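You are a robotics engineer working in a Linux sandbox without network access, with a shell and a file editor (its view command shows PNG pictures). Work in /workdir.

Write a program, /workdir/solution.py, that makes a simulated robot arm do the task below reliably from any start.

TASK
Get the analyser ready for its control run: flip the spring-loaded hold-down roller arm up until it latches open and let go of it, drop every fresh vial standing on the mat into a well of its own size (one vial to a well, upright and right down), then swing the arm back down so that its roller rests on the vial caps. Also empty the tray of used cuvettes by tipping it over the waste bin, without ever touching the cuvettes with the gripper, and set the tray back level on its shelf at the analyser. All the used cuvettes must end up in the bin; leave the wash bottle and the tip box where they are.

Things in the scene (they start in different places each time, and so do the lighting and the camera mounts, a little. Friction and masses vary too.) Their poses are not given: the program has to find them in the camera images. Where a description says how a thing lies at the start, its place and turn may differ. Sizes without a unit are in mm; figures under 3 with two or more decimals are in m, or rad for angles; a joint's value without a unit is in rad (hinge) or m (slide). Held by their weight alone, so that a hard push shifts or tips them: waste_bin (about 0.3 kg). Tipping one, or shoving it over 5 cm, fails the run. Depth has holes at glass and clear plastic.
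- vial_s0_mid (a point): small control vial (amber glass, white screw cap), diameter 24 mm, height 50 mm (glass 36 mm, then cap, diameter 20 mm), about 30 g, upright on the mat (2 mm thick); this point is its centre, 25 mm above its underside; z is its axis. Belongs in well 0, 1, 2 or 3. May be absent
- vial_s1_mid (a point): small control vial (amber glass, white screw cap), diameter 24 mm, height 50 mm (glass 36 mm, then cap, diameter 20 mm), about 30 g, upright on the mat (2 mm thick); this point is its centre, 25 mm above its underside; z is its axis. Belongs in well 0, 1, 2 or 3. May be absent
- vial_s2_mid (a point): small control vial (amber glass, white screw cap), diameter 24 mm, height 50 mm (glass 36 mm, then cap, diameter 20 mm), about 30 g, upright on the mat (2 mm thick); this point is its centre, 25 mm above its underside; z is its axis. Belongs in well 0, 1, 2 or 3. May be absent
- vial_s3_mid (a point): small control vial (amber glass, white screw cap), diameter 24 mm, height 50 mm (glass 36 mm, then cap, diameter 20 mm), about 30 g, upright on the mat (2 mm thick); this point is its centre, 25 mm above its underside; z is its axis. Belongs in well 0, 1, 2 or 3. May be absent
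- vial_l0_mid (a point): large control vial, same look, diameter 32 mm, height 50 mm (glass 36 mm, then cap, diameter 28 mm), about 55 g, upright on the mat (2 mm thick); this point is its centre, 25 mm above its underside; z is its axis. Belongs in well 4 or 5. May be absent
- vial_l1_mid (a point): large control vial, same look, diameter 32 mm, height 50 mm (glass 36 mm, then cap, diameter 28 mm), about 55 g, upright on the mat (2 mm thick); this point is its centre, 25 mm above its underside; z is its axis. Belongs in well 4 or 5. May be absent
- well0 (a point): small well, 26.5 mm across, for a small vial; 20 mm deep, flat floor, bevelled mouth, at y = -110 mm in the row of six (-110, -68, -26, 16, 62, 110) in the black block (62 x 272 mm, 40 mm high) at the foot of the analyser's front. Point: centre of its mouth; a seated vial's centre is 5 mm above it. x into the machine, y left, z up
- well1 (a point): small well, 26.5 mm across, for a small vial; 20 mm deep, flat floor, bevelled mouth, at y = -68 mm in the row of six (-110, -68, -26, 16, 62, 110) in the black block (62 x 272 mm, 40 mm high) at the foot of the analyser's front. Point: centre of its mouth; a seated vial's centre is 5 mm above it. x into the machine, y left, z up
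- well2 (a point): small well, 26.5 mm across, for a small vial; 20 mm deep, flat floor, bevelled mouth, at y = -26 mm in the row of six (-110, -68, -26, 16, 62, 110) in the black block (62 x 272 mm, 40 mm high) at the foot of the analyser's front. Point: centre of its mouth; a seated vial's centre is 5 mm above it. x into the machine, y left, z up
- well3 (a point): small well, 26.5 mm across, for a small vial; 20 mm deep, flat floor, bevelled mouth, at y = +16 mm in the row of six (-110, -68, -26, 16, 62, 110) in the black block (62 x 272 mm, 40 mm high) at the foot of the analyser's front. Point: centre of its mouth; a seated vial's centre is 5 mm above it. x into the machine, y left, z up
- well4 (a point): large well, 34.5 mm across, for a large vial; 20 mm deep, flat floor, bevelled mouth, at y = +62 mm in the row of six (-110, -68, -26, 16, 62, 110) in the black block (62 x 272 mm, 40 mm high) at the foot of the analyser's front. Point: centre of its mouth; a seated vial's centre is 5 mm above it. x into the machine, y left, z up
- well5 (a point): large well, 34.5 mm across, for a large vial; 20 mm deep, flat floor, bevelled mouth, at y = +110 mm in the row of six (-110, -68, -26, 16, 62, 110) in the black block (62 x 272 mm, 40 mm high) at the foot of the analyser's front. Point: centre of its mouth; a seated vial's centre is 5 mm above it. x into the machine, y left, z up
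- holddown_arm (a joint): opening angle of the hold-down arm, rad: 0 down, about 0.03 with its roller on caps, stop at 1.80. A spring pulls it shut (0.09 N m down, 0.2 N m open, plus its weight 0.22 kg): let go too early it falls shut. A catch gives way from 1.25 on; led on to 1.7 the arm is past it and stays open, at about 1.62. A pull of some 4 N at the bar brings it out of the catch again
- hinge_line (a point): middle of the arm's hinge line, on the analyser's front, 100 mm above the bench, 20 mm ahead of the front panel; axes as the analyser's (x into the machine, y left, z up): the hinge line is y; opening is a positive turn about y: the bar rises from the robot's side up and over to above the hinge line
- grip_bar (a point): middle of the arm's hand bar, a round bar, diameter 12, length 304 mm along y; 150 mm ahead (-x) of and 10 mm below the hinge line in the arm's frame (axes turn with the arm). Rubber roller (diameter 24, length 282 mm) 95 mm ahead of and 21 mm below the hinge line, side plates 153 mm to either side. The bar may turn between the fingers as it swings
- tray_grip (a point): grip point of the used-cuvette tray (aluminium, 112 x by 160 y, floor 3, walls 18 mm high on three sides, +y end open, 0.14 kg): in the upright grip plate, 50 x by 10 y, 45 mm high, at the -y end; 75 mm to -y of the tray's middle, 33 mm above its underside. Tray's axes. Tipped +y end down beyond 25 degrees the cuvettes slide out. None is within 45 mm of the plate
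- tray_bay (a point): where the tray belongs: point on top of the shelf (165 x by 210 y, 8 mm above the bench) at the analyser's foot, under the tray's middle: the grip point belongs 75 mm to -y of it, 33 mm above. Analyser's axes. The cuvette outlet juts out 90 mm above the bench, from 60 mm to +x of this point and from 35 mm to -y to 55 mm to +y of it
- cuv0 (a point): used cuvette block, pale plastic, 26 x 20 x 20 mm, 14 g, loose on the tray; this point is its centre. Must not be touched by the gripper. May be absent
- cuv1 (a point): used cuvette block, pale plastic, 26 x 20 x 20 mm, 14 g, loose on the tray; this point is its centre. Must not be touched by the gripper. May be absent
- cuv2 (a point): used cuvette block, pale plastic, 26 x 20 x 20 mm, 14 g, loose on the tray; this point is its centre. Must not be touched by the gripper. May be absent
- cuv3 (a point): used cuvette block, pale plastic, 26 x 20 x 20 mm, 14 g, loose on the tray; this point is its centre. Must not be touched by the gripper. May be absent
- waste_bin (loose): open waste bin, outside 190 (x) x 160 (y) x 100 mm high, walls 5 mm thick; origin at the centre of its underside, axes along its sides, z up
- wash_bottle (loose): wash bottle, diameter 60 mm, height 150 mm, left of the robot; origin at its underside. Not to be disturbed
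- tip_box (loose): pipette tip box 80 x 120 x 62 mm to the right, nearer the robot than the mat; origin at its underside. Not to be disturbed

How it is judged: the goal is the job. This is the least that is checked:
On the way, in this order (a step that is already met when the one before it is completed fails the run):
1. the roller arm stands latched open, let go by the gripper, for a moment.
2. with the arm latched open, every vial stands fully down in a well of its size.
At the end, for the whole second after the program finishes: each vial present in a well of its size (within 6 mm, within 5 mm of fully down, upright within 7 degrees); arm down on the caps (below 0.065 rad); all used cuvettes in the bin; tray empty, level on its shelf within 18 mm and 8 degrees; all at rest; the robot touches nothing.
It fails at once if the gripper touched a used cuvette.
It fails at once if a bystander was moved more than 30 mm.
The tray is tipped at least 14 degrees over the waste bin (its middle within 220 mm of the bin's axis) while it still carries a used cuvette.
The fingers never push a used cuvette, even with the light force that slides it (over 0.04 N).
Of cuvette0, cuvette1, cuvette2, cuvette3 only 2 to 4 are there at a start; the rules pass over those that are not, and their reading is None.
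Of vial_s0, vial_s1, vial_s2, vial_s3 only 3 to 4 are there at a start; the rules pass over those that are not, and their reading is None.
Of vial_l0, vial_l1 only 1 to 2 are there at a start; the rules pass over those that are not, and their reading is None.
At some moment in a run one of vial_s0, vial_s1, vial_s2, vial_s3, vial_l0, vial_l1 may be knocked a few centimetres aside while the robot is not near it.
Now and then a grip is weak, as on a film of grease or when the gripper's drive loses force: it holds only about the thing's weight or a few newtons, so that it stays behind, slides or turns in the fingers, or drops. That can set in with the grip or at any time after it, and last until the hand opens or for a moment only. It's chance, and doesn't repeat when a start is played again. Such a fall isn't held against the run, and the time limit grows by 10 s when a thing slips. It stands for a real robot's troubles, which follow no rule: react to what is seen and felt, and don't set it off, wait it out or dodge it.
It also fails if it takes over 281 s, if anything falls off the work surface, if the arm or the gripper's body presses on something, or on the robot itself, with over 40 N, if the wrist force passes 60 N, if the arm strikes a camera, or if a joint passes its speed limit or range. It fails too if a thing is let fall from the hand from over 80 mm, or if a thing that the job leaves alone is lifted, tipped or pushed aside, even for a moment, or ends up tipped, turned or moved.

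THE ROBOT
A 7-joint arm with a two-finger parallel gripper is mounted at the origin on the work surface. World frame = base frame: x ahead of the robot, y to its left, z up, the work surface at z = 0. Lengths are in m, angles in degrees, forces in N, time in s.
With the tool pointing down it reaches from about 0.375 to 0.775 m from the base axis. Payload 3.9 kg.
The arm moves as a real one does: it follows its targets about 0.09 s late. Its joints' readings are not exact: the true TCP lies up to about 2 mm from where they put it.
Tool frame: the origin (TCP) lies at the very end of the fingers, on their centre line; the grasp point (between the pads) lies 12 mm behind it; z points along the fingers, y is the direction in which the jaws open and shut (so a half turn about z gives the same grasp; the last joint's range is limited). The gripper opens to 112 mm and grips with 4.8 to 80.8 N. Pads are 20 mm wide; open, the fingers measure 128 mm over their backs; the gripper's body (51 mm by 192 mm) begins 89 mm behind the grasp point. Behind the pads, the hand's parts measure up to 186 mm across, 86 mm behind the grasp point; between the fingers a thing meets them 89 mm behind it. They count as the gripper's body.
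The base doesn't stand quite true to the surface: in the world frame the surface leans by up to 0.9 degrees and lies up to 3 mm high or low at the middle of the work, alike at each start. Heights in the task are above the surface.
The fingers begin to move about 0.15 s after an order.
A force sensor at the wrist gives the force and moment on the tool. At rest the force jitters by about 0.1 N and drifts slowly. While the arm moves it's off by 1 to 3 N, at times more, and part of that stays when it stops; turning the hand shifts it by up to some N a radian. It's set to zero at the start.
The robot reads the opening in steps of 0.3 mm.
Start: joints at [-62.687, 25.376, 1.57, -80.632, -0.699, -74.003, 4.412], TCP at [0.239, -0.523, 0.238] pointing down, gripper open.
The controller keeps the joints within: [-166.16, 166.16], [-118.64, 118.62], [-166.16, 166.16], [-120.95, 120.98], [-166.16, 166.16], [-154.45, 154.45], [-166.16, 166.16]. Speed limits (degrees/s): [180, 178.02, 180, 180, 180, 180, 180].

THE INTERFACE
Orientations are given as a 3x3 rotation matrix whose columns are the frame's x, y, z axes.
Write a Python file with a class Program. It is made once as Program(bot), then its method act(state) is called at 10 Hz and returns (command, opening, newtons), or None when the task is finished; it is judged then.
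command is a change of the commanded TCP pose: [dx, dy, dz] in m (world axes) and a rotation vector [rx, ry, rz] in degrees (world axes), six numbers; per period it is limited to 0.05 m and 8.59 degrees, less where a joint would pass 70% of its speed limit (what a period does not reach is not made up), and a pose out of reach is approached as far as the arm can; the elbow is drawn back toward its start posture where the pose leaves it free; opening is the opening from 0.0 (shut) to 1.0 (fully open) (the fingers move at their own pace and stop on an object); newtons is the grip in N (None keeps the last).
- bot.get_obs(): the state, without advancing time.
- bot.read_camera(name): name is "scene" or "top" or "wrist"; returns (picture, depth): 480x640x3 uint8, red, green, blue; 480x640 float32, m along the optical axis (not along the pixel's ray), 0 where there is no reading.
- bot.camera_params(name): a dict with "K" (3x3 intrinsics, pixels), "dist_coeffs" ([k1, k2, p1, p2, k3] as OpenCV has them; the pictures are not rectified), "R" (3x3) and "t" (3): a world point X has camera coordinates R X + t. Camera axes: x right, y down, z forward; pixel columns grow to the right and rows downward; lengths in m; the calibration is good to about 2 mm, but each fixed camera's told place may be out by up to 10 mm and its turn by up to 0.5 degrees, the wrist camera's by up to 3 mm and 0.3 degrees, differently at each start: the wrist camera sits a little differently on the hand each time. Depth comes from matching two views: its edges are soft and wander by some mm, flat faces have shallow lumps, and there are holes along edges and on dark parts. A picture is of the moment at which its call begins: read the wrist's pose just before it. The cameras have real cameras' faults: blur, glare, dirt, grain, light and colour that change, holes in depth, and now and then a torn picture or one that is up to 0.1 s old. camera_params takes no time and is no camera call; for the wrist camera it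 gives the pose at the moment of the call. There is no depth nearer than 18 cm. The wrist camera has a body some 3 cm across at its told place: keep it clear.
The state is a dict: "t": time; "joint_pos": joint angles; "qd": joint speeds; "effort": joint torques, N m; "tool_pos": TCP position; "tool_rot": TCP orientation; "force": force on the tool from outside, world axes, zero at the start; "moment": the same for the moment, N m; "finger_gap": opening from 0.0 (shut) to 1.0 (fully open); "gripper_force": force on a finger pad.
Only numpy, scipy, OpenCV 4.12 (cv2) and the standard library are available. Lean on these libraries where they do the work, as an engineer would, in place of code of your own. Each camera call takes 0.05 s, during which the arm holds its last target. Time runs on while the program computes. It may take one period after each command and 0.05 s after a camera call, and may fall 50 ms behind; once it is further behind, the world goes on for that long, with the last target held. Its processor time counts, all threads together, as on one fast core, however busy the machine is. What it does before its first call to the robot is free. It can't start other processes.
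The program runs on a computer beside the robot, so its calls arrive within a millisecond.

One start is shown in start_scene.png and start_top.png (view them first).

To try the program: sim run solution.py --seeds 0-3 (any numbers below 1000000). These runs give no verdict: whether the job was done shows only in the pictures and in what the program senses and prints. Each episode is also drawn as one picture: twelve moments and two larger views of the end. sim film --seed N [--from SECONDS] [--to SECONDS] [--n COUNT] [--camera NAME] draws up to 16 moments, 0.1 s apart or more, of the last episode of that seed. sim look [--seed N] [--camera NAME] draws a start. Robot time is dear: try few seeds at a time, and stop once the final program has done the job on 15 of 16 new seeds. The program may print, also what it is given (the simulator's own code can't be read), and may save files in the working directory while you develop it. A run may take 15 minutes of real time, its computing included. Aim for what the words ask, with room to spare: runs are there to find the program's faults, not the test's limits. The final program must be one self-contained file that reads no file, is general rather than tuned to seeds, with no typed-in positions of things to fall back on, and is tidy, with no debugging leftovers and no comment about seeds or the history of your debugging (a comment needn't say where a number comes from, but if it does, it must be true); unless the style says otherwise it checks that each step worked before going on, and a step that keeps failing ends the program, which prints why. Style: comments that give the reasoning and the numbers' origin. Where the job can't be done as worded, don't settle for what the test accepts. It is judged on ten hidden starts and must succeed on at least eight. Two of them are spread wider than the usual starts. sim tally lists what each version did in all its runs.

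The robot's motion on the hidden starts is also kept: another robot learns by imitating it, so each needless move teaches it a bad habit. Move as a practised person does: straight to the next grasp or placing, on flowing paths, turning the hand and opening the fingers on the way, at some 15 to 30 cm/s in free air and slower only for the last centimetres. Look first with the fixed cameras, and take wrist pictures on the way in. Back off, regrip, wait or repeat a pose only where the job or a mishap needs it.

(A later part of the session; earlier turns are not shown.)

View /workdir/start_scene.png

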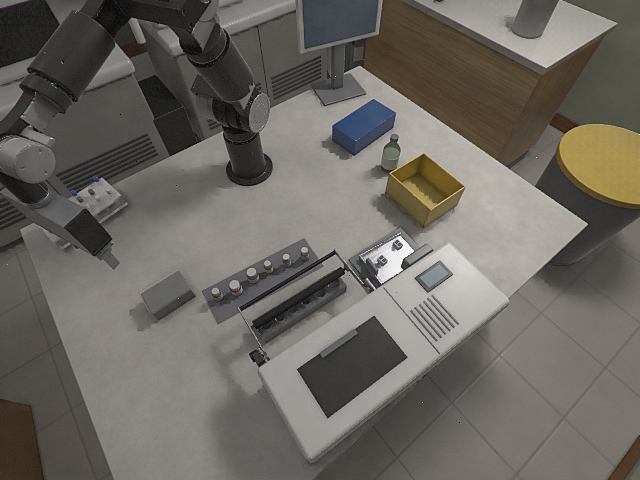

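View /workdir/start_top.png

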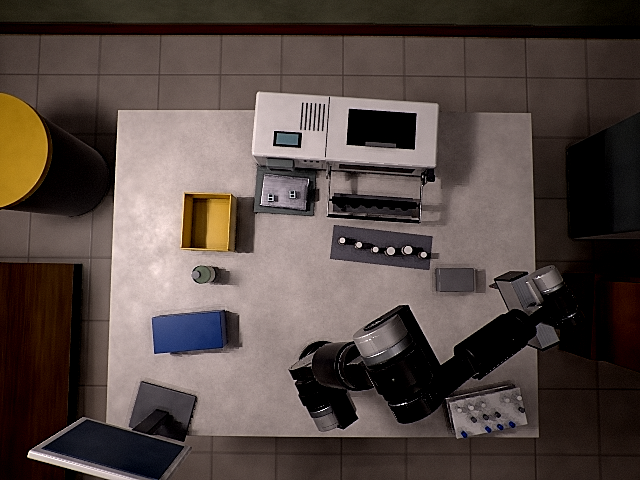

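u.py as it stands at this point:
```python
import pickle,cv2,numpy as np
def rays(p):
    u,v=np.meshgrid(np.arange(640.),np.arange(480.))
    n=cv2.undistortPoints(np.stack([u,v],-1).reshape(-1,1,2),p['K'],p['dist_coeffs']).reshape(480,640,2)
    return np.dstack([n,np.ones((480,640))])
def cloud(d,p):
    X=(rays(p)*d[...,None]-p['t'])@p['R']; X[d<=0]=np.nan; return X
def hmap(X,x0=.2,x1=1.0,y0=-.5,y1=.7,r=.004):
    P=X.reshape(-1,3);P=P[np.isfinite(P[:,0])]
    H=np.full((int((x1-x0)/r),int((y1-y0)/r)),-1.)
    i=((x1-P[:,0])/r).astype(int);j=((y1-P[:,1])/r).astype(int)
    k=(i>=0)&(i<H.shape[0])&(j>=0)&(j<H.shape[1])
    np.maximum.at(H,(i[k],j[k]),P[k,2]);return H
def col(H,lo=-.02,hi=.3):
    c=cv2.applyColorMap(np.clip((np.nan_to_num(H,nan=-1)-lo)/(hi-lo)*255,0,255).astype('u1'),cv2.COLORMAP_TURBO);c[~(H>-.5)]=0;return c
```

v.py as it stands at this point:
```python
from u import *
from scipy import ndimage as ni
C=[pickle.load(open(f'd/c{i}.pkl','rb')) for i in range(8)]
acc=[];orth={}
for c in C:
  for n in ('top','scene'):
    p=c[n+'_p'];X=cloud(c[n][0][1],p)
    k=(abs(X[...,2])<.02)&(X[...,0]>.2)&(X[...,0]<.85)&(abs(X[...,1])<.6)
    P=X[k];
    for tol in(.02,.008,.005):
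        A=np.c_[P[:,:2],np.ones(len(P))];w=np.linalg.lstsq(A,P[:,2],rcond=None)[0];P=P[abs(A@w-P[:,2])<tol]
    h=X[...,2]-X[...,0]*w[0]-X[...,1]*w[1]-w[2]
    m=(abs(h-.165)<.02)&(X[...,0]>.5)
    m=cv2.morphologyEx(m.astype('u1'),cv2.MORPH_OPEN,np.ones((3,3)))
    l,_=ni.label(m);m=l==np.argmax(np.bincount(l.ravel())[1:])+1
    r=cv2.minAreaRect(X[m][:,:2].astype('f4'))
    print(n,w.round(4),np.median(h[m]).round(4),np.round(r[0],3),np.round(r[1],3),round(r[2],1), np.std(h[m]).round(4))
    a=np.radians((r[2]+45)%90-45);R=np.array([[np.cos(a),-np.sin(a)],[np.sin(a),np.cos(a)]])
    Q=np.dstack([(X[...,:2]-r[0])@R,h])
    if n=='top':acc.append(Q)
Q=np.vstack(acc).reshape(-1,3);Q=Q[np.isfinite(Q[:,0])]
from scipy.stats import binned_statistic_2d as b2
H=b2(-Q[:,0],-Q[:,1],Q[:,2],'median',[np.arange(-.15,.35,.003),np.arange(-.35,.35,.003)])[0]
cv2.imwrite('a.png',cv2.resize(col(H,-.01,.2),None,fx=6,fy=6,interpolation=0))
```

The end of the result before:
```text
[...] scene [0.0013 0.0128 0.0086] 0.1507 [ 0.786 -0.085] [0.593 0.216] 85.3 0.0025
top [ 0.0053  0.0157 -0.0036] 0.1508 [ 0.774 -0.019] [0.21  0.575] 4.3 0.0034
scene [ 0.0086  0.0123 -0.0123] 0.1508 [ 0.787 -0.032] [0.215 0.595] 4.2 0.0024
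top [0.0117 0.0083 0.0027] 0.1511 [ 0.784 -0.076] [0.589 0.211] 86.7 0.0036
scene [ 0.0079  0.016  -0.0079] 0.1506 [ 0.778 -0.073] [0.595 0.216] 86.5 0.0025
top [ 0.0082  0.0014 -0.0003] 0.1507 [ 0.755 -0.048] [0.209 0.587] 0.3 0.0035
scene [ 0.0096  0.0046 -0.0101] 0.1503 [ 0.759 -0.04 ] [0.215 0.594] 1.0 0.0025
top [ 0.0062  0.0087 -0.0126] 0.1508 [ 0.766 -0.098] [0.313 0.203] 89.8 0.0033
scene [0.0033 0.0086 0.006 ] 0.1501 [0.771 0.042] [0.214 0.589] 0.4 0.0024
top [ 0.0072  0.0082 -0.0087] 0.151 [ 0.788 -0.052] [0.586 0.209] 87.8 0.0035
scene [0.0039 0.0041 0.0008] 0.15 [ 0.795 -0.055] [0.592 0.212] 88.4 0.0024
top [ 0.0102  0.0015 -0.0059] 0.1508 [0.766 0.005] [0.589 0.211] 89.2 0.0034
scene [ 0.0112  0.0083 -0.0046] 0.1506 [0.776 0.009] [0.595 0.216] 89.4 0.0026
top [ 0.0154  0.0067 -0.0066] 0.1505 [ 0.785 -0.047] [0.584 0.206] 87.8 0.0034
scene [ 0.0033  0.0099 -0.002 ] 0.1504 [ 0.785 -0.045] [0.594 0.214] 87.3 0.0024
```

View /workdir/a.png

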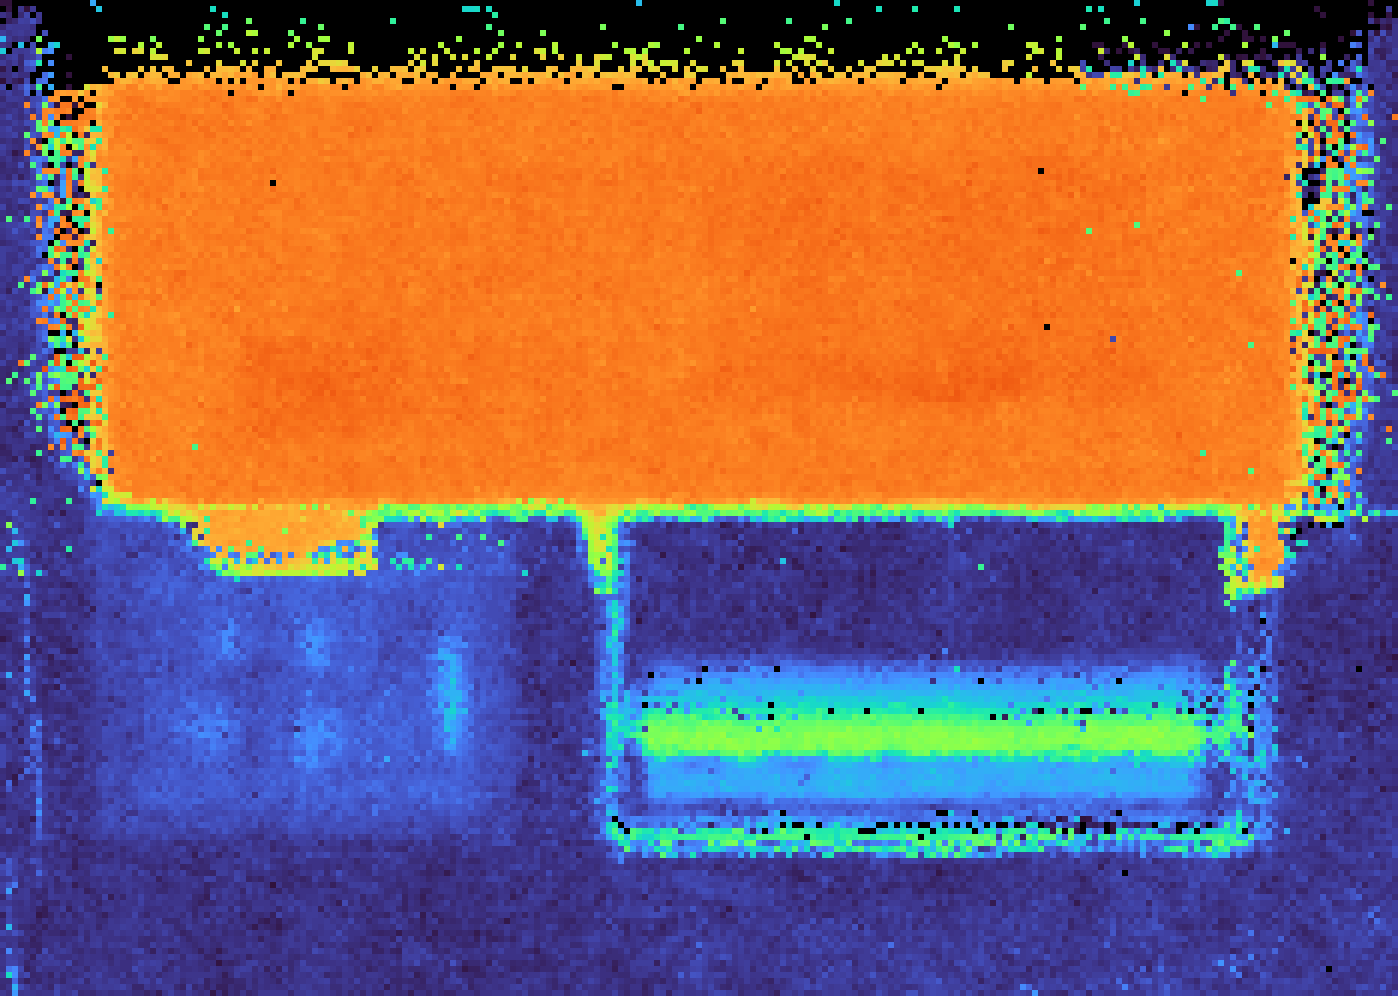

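```bash
cd /workdir; cat > ex.py <<'E'
import numpy as np, pickle, time, cv2
from scipy import ndimage as ni
from scipy.spatial.transform import Rotation as Rot
def rays(p):
    u,v=np.meshgrid(np.arange(640.),np.arange(480.))
    n=cv2.undistortPoints(np.stack([u,v],-1).reshape(-1,1,2),p['K'],p['dist_coeffs']).reshape(480,640,2)
    return np.dstack([n,np.ones((480,640))])
def hand(yaw,tilt): return Rot.from_euler('ZY',[yaw,-tilt],degrees=True).as_matrix()@np.diag([1,-1,-1.])
class Program:
    def __init__(s,bot): s.bot=bot; s.g=s.run(); s.log=[]; s.shots={}; s.op=1.; s.N=20
    def act(s,st):
        s.st=st
        c=next(s.g,None)
        s.log.append((st,s.p.copy(),s.R.copy()))
        if c is None:
            pickle.dump((s.log,s.shots,s.A),open('d/ex.pkl','wb'));return None
        return c,s.op,s.N
    def to(s,p,R):
        c=np.r_[p-s.p,Rot.from_matrix(R@s.R.T).as_rotvec(degrees=True)];s.p=np.array(p);s.R=R;return c
    def go(s,p,R,v=.2,w=40):
        p0,R0=s.p,s.R;rv=Rot.from_matrix(R@R0.T).as_rotvec()
        n=int(max(np.linalg.norm(p-p0)/v,np.degrees(np.linalg.norm(rv))/w,.3)*15)+1
        for i in range(1,n+1):
            u=i/n;u=u*u*(3-2*u); yield s.to(p0+u*(p-p0),Rot.from_rotvec(rv*u).as_matrix()@R0)
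    def wait(s,n):
        for i in range(n): yield np.zeros(6)
    def shot(s,name):
        yield from s.wait(3)
        st=s.bot.get_obs();p=s.bot.camera_params('wrist');s.shots[name]=(st,p,*s.bot.read_camera('wrist'))
        print(name,st['t'],(st['tool_pos']-s.p).round(4),st['joint_pos'].round(1),st['force'].round(1))
    def run(s):
        s.p=s.st['tool_pos'].copy();s.R=s.st['tool_rot'].copy()
        p=s.bot.camera_params('scene');im,d=s.bot.read_camera('scene');X=(rays(p)*d[...,None]-p['t'])@p['R']
        m=(abs(X[...,2]-.155)<.025)&(X[...,0]>.5)&(d>0)
        m=cv2.morphologyEx(m.astype('u1'),cv2.MORPH_OPEN,np.ones((5,5)))
        l,_=ni.label(m);m=l==np.argmax(np.bincount(l.ravel())[1:])+1
        r=cv2.minAreaRect(X[m][:,:2].astype('f4'));print(r)
        yaw=(r[2]+45)%90-45;RA=Rot.from_euler('z',yaw,degrees=True).as_matrix();o=np.r_[r[0],0.005]+RA@[-.126,-.111,0]
        s.A=(o,yaw);W=lambda *a:o+RA@a
        s.op=.4
        yield from s.go(W(-.17,0,.22),hand(yaw,15));yield from s.shot('over')
        yield from s.go(W(-.16,0,.15),hand(yaw,25));yield from s.shot('bar')
        s.op=.3
        yield from s.go(W(-.24,-.05,.13),hand(yaw,15));yield from s.shot('vial')
        yield from s.go(np.array([.40,-.05,.12]),hand(yaw,15));yield from s.shot('near')
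        yield from s.go(W(-.075,.238,.17),hand(yaw,0));yield from s.shot('tray')
        s.op=0
        yield from s.go(W(-.075,.238,.11),hand(yaw,0));yield from s.shot('tray2')
        yield from s.go(W(-.12,.3,.25),hand(yaw,0))
        yield from s.go(np.array([.5,.4,.25]),Rot.from_euler('x',-40,degrees=True).as_matrix()@hand(0,0));yield from s.shot('bin')
E
sim run ex.py --seeds 3
cat > v.py <<'E'
from u import *
log,S,A=pickle.load(open('d/ex.pkl','rb'))
t=[np.hstack([s[2][:,:,::-1],col(cloud(s[3],s[1])[...,2],-.01,.17)]) for s in S.values()]
cv2.imwrite('a.png',np.vstack(t[:3]));cv2.imwrite('b.png',np.vstack(t[4:]))
E
python3 v.py
```

View /workdir/a.png

View /workdir/b.png

```text
seed 3: ran (14.9 s)
  peaks (forces smoothed over 0.04 s; joint_speed as a share of its limit): {'wrist_N': 1.56, 'joint_speed': 0.54}
  printed:
    ((0.7418416142463684, -0.03510916233062744), (0.2541083097457886, 0.6049642562866211), 0.7028538584709167)
    over 3.65 [-0.0016  0.0002  0.0007] [ -24.2    3.5    7.3 -112.9    5.3  -49.4  -20.6] [-1.7 -0.3 -0.6]
    bar 4.6 [ 0.0008 -0.0008  0.0007] [  -8.3   10.   -13.2 -120.8   24.4  -28.   -41.1] [-1.6 -0.4 -0.2]
    vial 5.75 [-0.0002 -0.0006  0.0004] [ -13.7   11.6  -17.3 -119.9   18.5  -37.4  -44.6] [-1.   0.2 -0.5]
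    near 7.3 [ 0.0003 -0.0011  0.001 ] [  39.7   21.6  -50.1 -120.7   33.7  -34.1  -33.3] [-1.4 -0.2 -0.7]
    tray 9.25 [0.0003 0.0002 0.0001] [ 33.6  34.8 -32.  -84.   19.1 -66.8  -2.2] [-2.   0.1 -0.1]
    tray2 10.1 [-0.0005 -0.0008 -0.0016] [ 28.7  35.6 -23.3 -89.9  15.7 -57.9   0.2] [-1.   0.4 -0.8]
    bin 13.55 [ 0.0005 -0.0006  0.003 ] [  54.1   62.8   -1.7  -25.7  -25.5 -122.2   45.2] [-1.5 -0.  -1.3]
seed 3 drawn, picture: /workdir/pics/film_9_3.png
1 run
```

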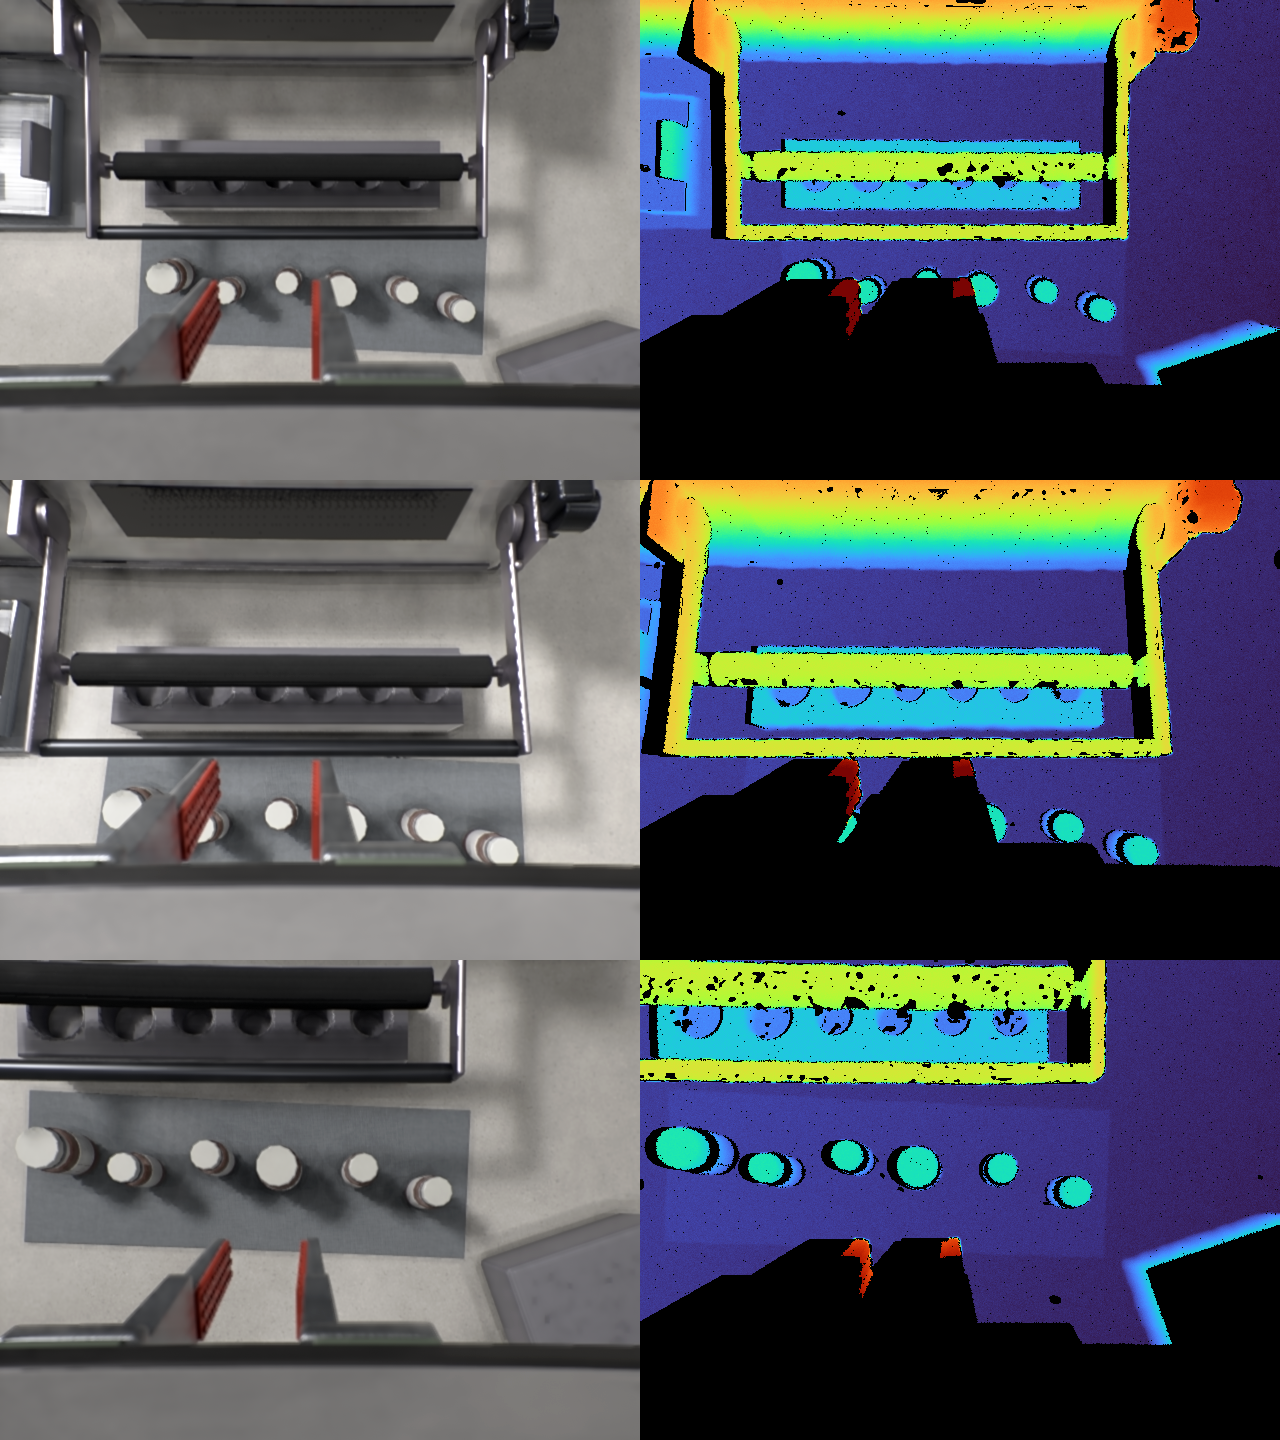

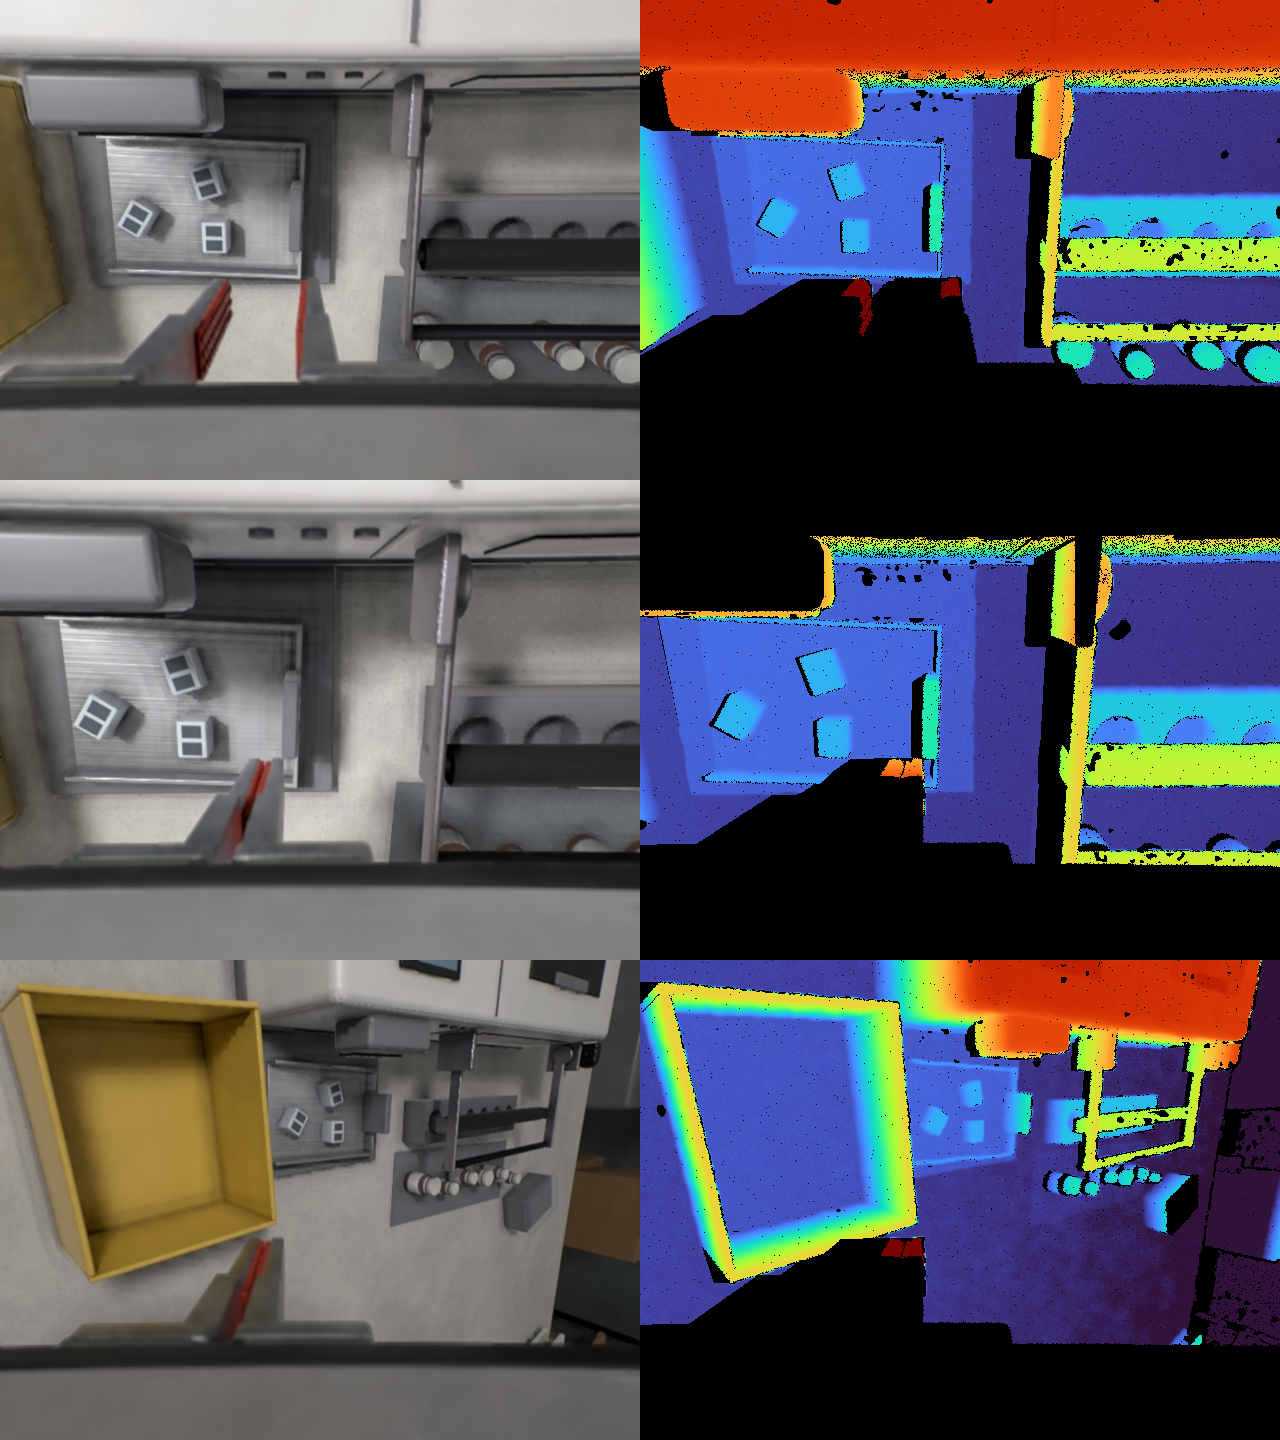

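```bash
cd /workdir; cat > kin.py <<'E'
from u import *
from scipy.optimize import least_squares
from scipy.spatial.transform import Rotation as Rot
np.set_printoptions(suppress=True,linewidth=160,precision=4)
log,S,A=pickle.load(open('d/ex.pkl','rb'))
q=np.radians([l[0]['joint_pos'] for l in log]);P=np.array([l[0]['tool_pos'] for l in log]);R=np.array([l[0]['tool_rot'] for l in log])
import itertools
def rots(q,sg):
    out=[];M=np.tile(np.eye(3),(len(q),1,1))
    for i,a in enumerate('zyzyzyz'):
        M=M@Rot.from_euler(a,q[:,i]*sg[i]).as_matrix();out.append(M)
    return out
best=min(((np.std(rots(q,sg)[-1].transpose(0,2,1)@R,0).sum(),sg) for sg in itertools.product([1,-1],repeat=7)));print(best)
Ms=rots(q,best[1]);print((Ms[-1].transpose(0,2,1)@R).mean(0))
Am=np.concatenate([Ms[0][:,:,[0,2]],Ms[2][:,:,[0,2]],Ms[3][:,:,[0,2]],Ms[5][:,:,[0,2]],Ms[1][:,:,[0]],Ms[4][:,:,[0]]],2).reshape(-1,10)
w=np.linalg.lstsq(Am,P.ravel(),rcond=None)[0];print(w,np.std(Am@w-P.ravel()))
for l in log[::2]:print(round(l[0]['t'],2),l[0]['tool_pos'],(l[1]-l[0]['tool_pos'])*1000,l[0]['joint_pos'].round(0),l[0]['force'].round(1))
E
python3 kin.py
```

View /workdir/pics/film_9_3.png

```text
(np.float64(1.5209417839894241e-15), (1, 1, 1, -1, 1, -1, 1))
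[[-1. -0. -0.]
 [ 0. -1.  0.]
 [-0.  0.  1.]]
[-0.0085  0.4922 -0.1653  0.4079  0.1896  0.4358 -0.0946  0.4275  0.0808 -0.0796] 0.013945909150963469
0.0 [ 0.2385 -0.5228  0.2378] [ 0.5635  1.007  -0.0346] [-63.  25.   2. -81.  -1. -74.   4.] [0. 0. 0.]
0.25 [ 0.2381 -0.5222  0.2373] [5.2097 8.0548 0.2667] [-63.  25.   2. -81.  -1. -74.   4.] [-0.4  0.1 -0.2]
0.45 [ 0.2408 -0.5144  0.2369] [10.6022 14.6452  0.1459] [-62.  24.   2. -82.  -1. -73.   3.] [-0.7 -0.5 -0.7]
0.65 [ 0.2519 -0.4981  0.2374] [10.7992 18.5459 -1.1017] [-61.  23.   2. -85.  -0. -72.   2.] [-0.1 -0.2 -0.2]
0.85 [ 0.2643 -0.4769  0.237 ] [12.3239 22.2441 -1.484 ] [-59.  21.   3. -88.   0. -70.   0.] [-0.4  0.9 -0.9]
1.05 [ 0.2786 -0.4515  0.2362] [14.0194 25.415  -1.6667] [-58.  18.   3. -92.   0. -68.  -2.] [-0.4  0.3 -1.5]
1.25 [ 0.2947 -0.4226  0.2352] [15.405  27.825  -1.8168] [-55.  16.   4. -95.   1. -66.  -4.] [-0.8 -0.2  0. ]
1.45 [ 0.3123 -0.391   0.2342] [16.3042 29.3441 -1.9321] [-53.  13.   5. -99.   2. -63.  -7.] [ 0.3 -0.3 -0.1]
1.65 [ 0.3311 -0.3577  0.2331] [16.5253 29.9041 -1.9275] [ -50.   10.    6. -102.    2.  -61.   -9.] [-1.5  0.2 -0.1]
1.85 [ 0.3502 -0.3237  0.2318] [16.2196 29.5374 -1.7956] [ -47.    8.    7. -105.    3.  -59.  -11.] [-0.8 -0.9 -0.2]
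2.05 [ 0.3689 -0.2902  0.2306] [15.5438 28.3721 -1.6989] [ -43.    7.    8. -108.    4.  -57.  -13.] [-1.8  0.2 -0.5]
2.25 [ 0.3869 -0.2581  0.2294] [14.4288 26.3728 -1.5986] [ -40.    5.    9. -110.    4.  -55.  -15.] [-0.7  0.3 -0.2]
2.45 [ 0.4035 -0.2284  0.2284] [12.8398 23.5091 -1.4781] [ -37.    4.    9. -111.    5.  -54.  -17.] [-1.4 -0.2 -0.4]
2.65 [ 0.4183 -0.202   0.2274] [10.7793 19.7846 -1.3198] [ -34.    4.   10. -112.    5.  -52.  -18.] [-0.7  0.5 -1.6]
2.85 [ 0.4305 -0.18    0.2267] [ 8.2311 15.1949 -1.1396] [ -31.    3.   10. -113.    5.  -51.  -19.] [-0.6  0.1 -0.3]
3.05 [ 0.4403 -0.1626  0.2261] [ 4.7026  8.876  -0.976 ] [ -28.    3.   10. -113.    5.  -50.  -20.] [-1.6 -0.2 -0.4]
3.25 [ 0.4466 -0.1514  0.2265] [ 0.6666  1.6317 -1.48  ] [ -27.    3.   10. -113.    5.  -50.  -20.] [-1.2 -0.  -0.8]
3.45 [ 0.4466 -0.1493  0.2267] [ 0.616  -0.4578 -1.7056] [ -25.    3.    8. -113.    5.  -49.  -20.] [-1.8 -0.2 -0.6]
3.65 [ 0.4456 -0.1496  0.2257] [ 2.3865 -0.1682 -5.8485] [ -24.    3.    7. -113.    5.  -49.  -21.] [-1.7 -0.3 -0.6]
3.9 [ 0.4528 -0.1509  0.2204] [ -0.5485   1.2175 -30.441 ] [ -23.    4.    6. -114.    6.  -46.  -22.] [-0.6  0.   0.9]
4.1 [ 0.4566 -0.15    0.19  ] [ -0.0992   0.4304 -29.7673] [ -22.    5.    3. -119.   11.  -37.  -27.] [-1.4  0.2 -0.1]
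4.3 [ 0.4578 -0.1523  0.1621] [-0.6236  2.72   -7.1017] [ -11.    9.  -10. -121.   21.  -29.  -38.] [-2.  -1.1 -1.2]
4.5 [ 0.4587 -0.1512  0.1564] [-1.4321  1.5905 -1.3843] [  -8.   10.  -13. -121.   24.  -28.  -41.] [-1.3  0.4 -0. ]
4.75 [ 0.4579 -0.1499  0.1554] [-13.1188  -7.6879  -3.5064] [  -8.   10.  -13. -121.   24.  -28.  -41.] [-1.5  0.3 -0.5]
4.95 [ 0.4439 -0.1566  0.1518] [-26.3787 -18.5265  -6.8271] [  -9.   10.  -14. -121.   23.  -30.  -42.] [-2.2  0.8 -0.9]
5.15 [ 0.4124 -0.1762  0.1445] [-22.1859 -16.4153  -6.3335] [ -11.   10.  -15. -121.   21.  -33.  -43.] [-1.6  0.1 -0.8]
5.35 [ 0.3873 -0.1942  0.138 ] [-9.4881 -6.3605 -2.9583] [ -13.   11.  -17. -120.   19.  -36.  -44.] [-1.1 -0.1 -0.6]
5.55 [ 0.3775 -0.2011  0.1353] [ 0.3507  0.4853 -0.2966] [ -14.   12.  -17. -120.   19.  -37.  -45.] [-1.3 -0.4 -0.9]
5.75 [ 0.3776 -0.2011  0.1354] [ 0.6618  3.5226 -0.723 ] [ -14.   12.  -17. -120.   19.  -37.  -45.] [-1.   0.2 -0.5]
6.0 [ 0.3777 -0.1985  0.136 ] [ 3.6545 21.4768 -3.3509] [ -12.   12.  -18. -120.   19.  -37.  -44.] [-2.1 -0.3 -0.9]
6.2 [ 0.3825 -0.1779  0.1353] [ 3.6889 33.951  -5.9306] [  -4.   12.  -24. -120.   20.  -37.  -42.] [-1.7 -1.1 -0.3]
6.4 [ 0.3877 -0.1437  0.1318] [ 3.9891 37.0761 -6.1692] [  11.   14.  -34. -120.   24.  -36.  -40.] [-1.1  0.6 -1.3]
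6.6 [ 0.3935 -0.1059  0.128 ] [ 3.0341 32.3876 -5.6276] [  25.   17.  -43. -120.   28.  -35.  -38.] [-1.2  0.2  0.7]
6.8 [ 0.3984 -0.0733  0.1246] [ 1.1574 20.2887 -4.2851] [  34.   20.  -48. -120.   32.  -35.  -35.] [-1.5  0.1 -1.1]
7.0 [ 0.4012 -0.0541  0.1225] [-1.2483  4.1012 -2.5104] [  39.   21.  -50. -120.   33.  -34.  -34.] [-0.7  0.3 -0.1]
7.2 [ 0.4006 -0.0511  0.1213] [-0.6415  1.082  -1.2581] [  40.   22.  -50. -121.   34.  -34.  -33.] [-1.4 -0.1 -0.5]
7.45 [ 0.4002 -0.0506  0.1208] [5.7694 6.6159 1.5908] [  40.   22.  -50. -121.   34.  -34.  -33.] [-1.6 -0.1 -0.4]
7.65 [ 0.4065 -0.0426  0.1229] [15.275  14.3998  5.7001] [  41.   23.  -50. -119.   34.  -36.  -31.] [-1.9 -0.4 -0.4]
7.85 [ 0.4241 -0.0257  0.1298] [20.0203 19.7731  7.6379] [  42.   25.  -51. -115.   33.  -40.  -28.] [-2.1 -1.2 -0.2]
8.05 [ 0.4468 -0.0056  0.1397] [22.8561 25.3551  7.8209] [  43.   28.  -51. -109.   32.  -45.  -23.] [-1.4 -0.8 -0.3]
8.25 [0.4725 0.0227 0.1498] [22.7527 22.6475  7.7795] [  43.   31.  -48. -103.   30.  -51.  -18.] [-2.   0.8 -0.7]
8.45 [0.4977 0.0492 0.1597] [19.8582 18.4246  6.7191] [ 41.  33. -45. -96.  27. -57. -13.] [-1.5 -0.  -0.4]
8.65 [0.5193 0.0711 0.168 ] [14.0133 12.3053  4.6396] [ 39.  35. -41. -89.  25. -62.  -8.] [-0.8  0.7  0.1]
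8.85 [0.5341 0.086  0.1735] [5.2256 3.4341 1.5267] [ 37.  36. -37. -85.  23. -66.  -5.] [-1.3  0.4 -0.5]
9.05 [0.5386 0.0898 0.1722] [ 0.6748 -0.3451  2.7736] [ 35.  36. -34. -84.  21. -67.  -3.] [-1.8  0.5 -1.8]
9.25 [0.5396 0.0896 0.1751] [-0.2915 -0.2036 -6.3579] [ 34.  35. -32. -84.  19. -67.  -2.] [-2.   0.1 -0.1]
9.5 [0.5403 0.089  0.167 ] [ -0.956    0.3929 -30.9082] [ 32.  34. -30. -85.  18. -65.  -1.] [-0.8 -0.8  1.3]
9.7 [0.5405 0.09   0.1384] [ -1.208   -0.5556 -23.4423] [ 31.  35. -27. -88.  18. -61.  -1.] [-1.9 -0.4 -0.4]
9.9 [0.5396 0.0895 0.1183] [-0.3071 -0.088  -3.2871] [ 30.  36. -25. -90.  17. -58.  -1.] [-1.7 -0.1 -0.5]
10.1 [0.5388 0.0886 0.1134] [-0.4472  1.9835  4.4025] [ 29.  36. -23. -90.  16. -58.   0.] [-1.   0.4 -0.8]
10.35 [0.5391 0.0904 0.1186] [-6.9882  8.5718 18.2336] [ 28.  35. -22. -90.  14. -58.   1.] [-1.4 -0.1 -1.4]
10.55 [0.5307 0.0961 0.1398] [-8.5861 16.3852 27.8541] [ 29.  32. -21. -90.  13. -60.   4.] [-1.3 -0.1 -0.6]
10.75 [0.5195 0.112  0.1717] [-8.7887 15.7753 30.6265] [ 30.  29. -20. -89.  11. -64.   7.] [-0.8  0.6 -1.3]
10.95 [0.5084 0.1275 0.2064] [-7.7222 13.7358 26.6992] [ 32.  26. -20. -88.   9. -68.  10.] [-1.4  0.5 -1. ]
11.15 [0.4989 0.1408 0.2364] [-4.4679  8.8394 15.837 ] [ 33.  23. -18. -87.   8. -71.  13.] [-1.4 -0.4 -0.5]
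11.35 [0.4941 0.1495 0.2538] [-0.477   3.3492  1.1728] [ 33.  22. -17. -86.   7. -73.  15.] [-1.6  0.4  0. ]
11.55 [0.4933 0.1539 0.2564] [ 0.6751 13.6198 -1.7106] [ 33.  22. -16. -85.   6. -74.  16.] [-1.6 -0.7 -0.9]
11.75 [0.4947 0.1678 0.2596] [-0.0644 25.7229 -5.4912] [ 35.  22. -15. -84.   3. -75.  20.] [-1.1 -0.6 -1. ]
11.95 [0.4954 0.195  0.2593] [ 0.1158 32.4312 -5.85  ] [ 39.  25. -13. -81.  -1. -77.  27.] [-0.5  0.3 -1. ]
12.15 [0.4963 0.2297 0.2589] [ 0.1719 35.921  -6.1726] [ 43.  29. -12. -77.  -5. -82.  33.] [-1.6 -0.5 -0.3]
12.35 [0.4974 0.2684 0.2583] [ 0.1372 36.27   -6.3655] [ 47.  34. -10. -70.  -9. -88.  39.] [-1.4  0.3 -0.7]
12.55 [0.4985 0.3076 0.2576] [ 0.0021 33.541  -6.3909] [ 50.  41.  -8. -61. -13. -96.  43.] [-1.6 -0.3 -0.7]
12.75 [0.4995 0.3438 0.2568] [-0.2158 27.7513 -6.2131] [  52.   48.   -6.  -51.  -17. -104.   46.] [-1.1 -0.4 -1.2]
12.95 [0.5003 0.3734 0.2559] [-0.4845 18.9419 -5.7054] [  53.   54.   -4.  -40.  -20. -113.   46.] [-0.3  0.6 -1.4]
13.15 [0.5007 0.3929 0.2544] [-0.7118  7.0767 -4.416 ] [  54.   60.   -3.  -30.  -24. -119.   46.] [-1.   0.1 -1.8]
13.35 [0.5007 0.3994 0.2528] [-0.706   0.553  -2.7978] [  54.   63.   -2.  -26.  -25. -122.   45.] [-1.4 -0.1 -1.2]
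13.55 [0.5005 0.3994 0.253 ] [-0.5096  0.6412 -2.9985] [  54.   63.   -2.  -26.  -25. -122.   45.] [-1.5 -0.  -1.3]
```

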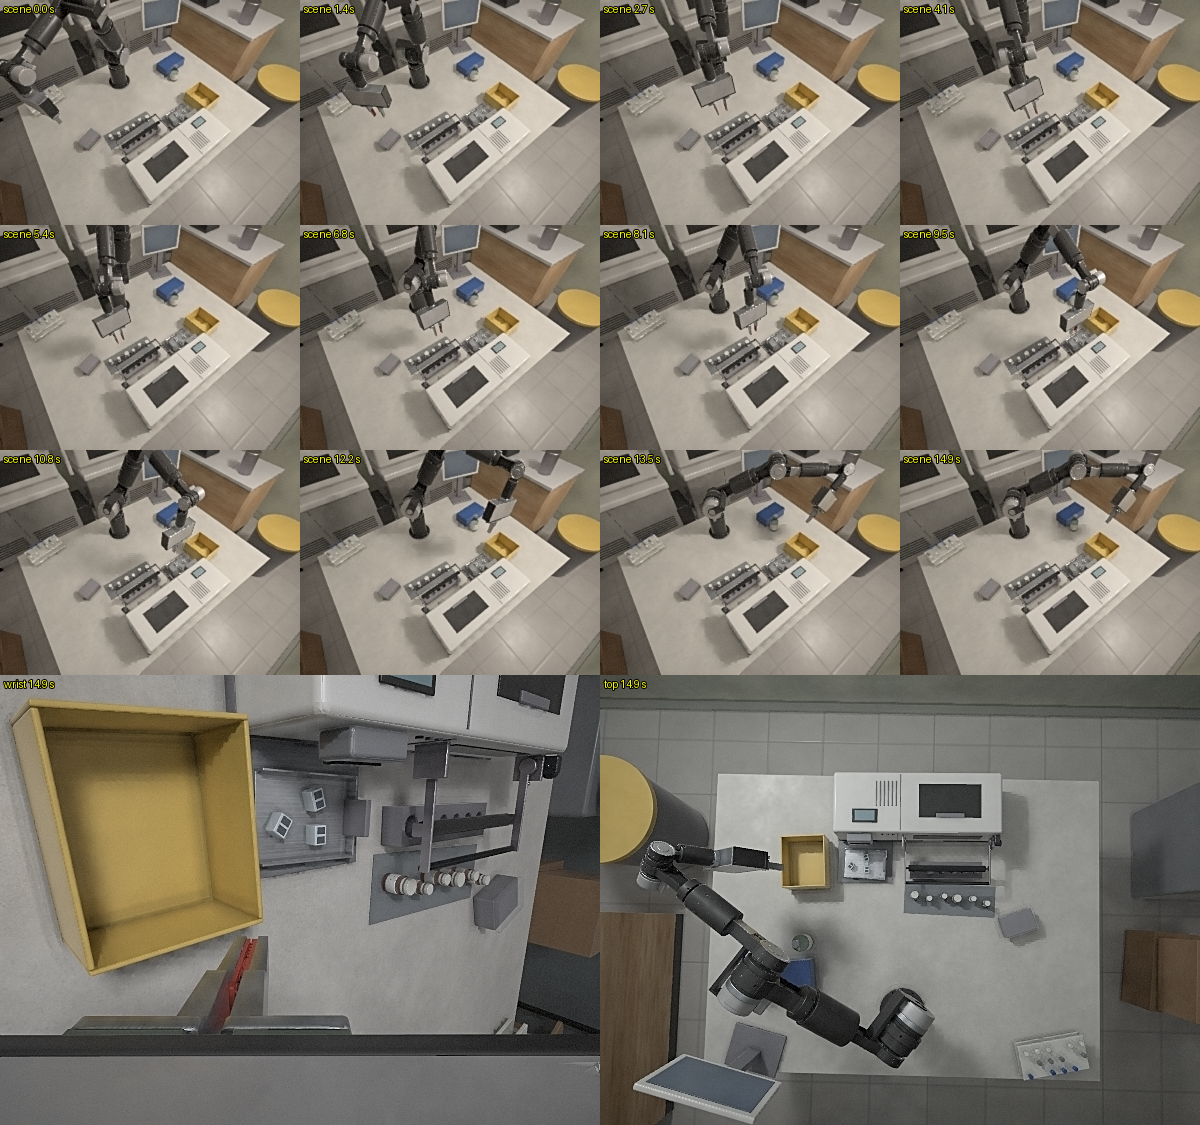

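```bash
cd /workdir; cat > kin2.py <<'E'
exec(open('kin.py').read().split('best=')[0])
sg=(1,1,1,-1,1,-1,1)
Ms=rots(q,sg)
cols=[np.tile(np.eye(3),(len(q),1,1))[:,:,[2]],Ms[0][:,:,[0,1]],Ms[1][:,:,[0,2]],Ms[2][:,:,[0,1]],Ms[3][:,:,[0,2]],Ms[4][:,:,[0,1]],Ms[5][:,:,[0,2]],Ms[6][:,:,[0,1]]]
Am=np.concatenate(cols,2).reshape(-1,15)
w=np.linalg.lstsq(Am,P.ravel(),rcond=None)[0];print(w,np.std(Am@w-P.ravel()))
E
python3 kin2.py
```

```text
[ 0.2766 -0.      0.0764 -0.      0.4656 -0.     -0.0687 -0.      0.3869  0.     -0.0463 -0.      0.3514 -0.     -0.    ] 2.6235837909785476e-16
```

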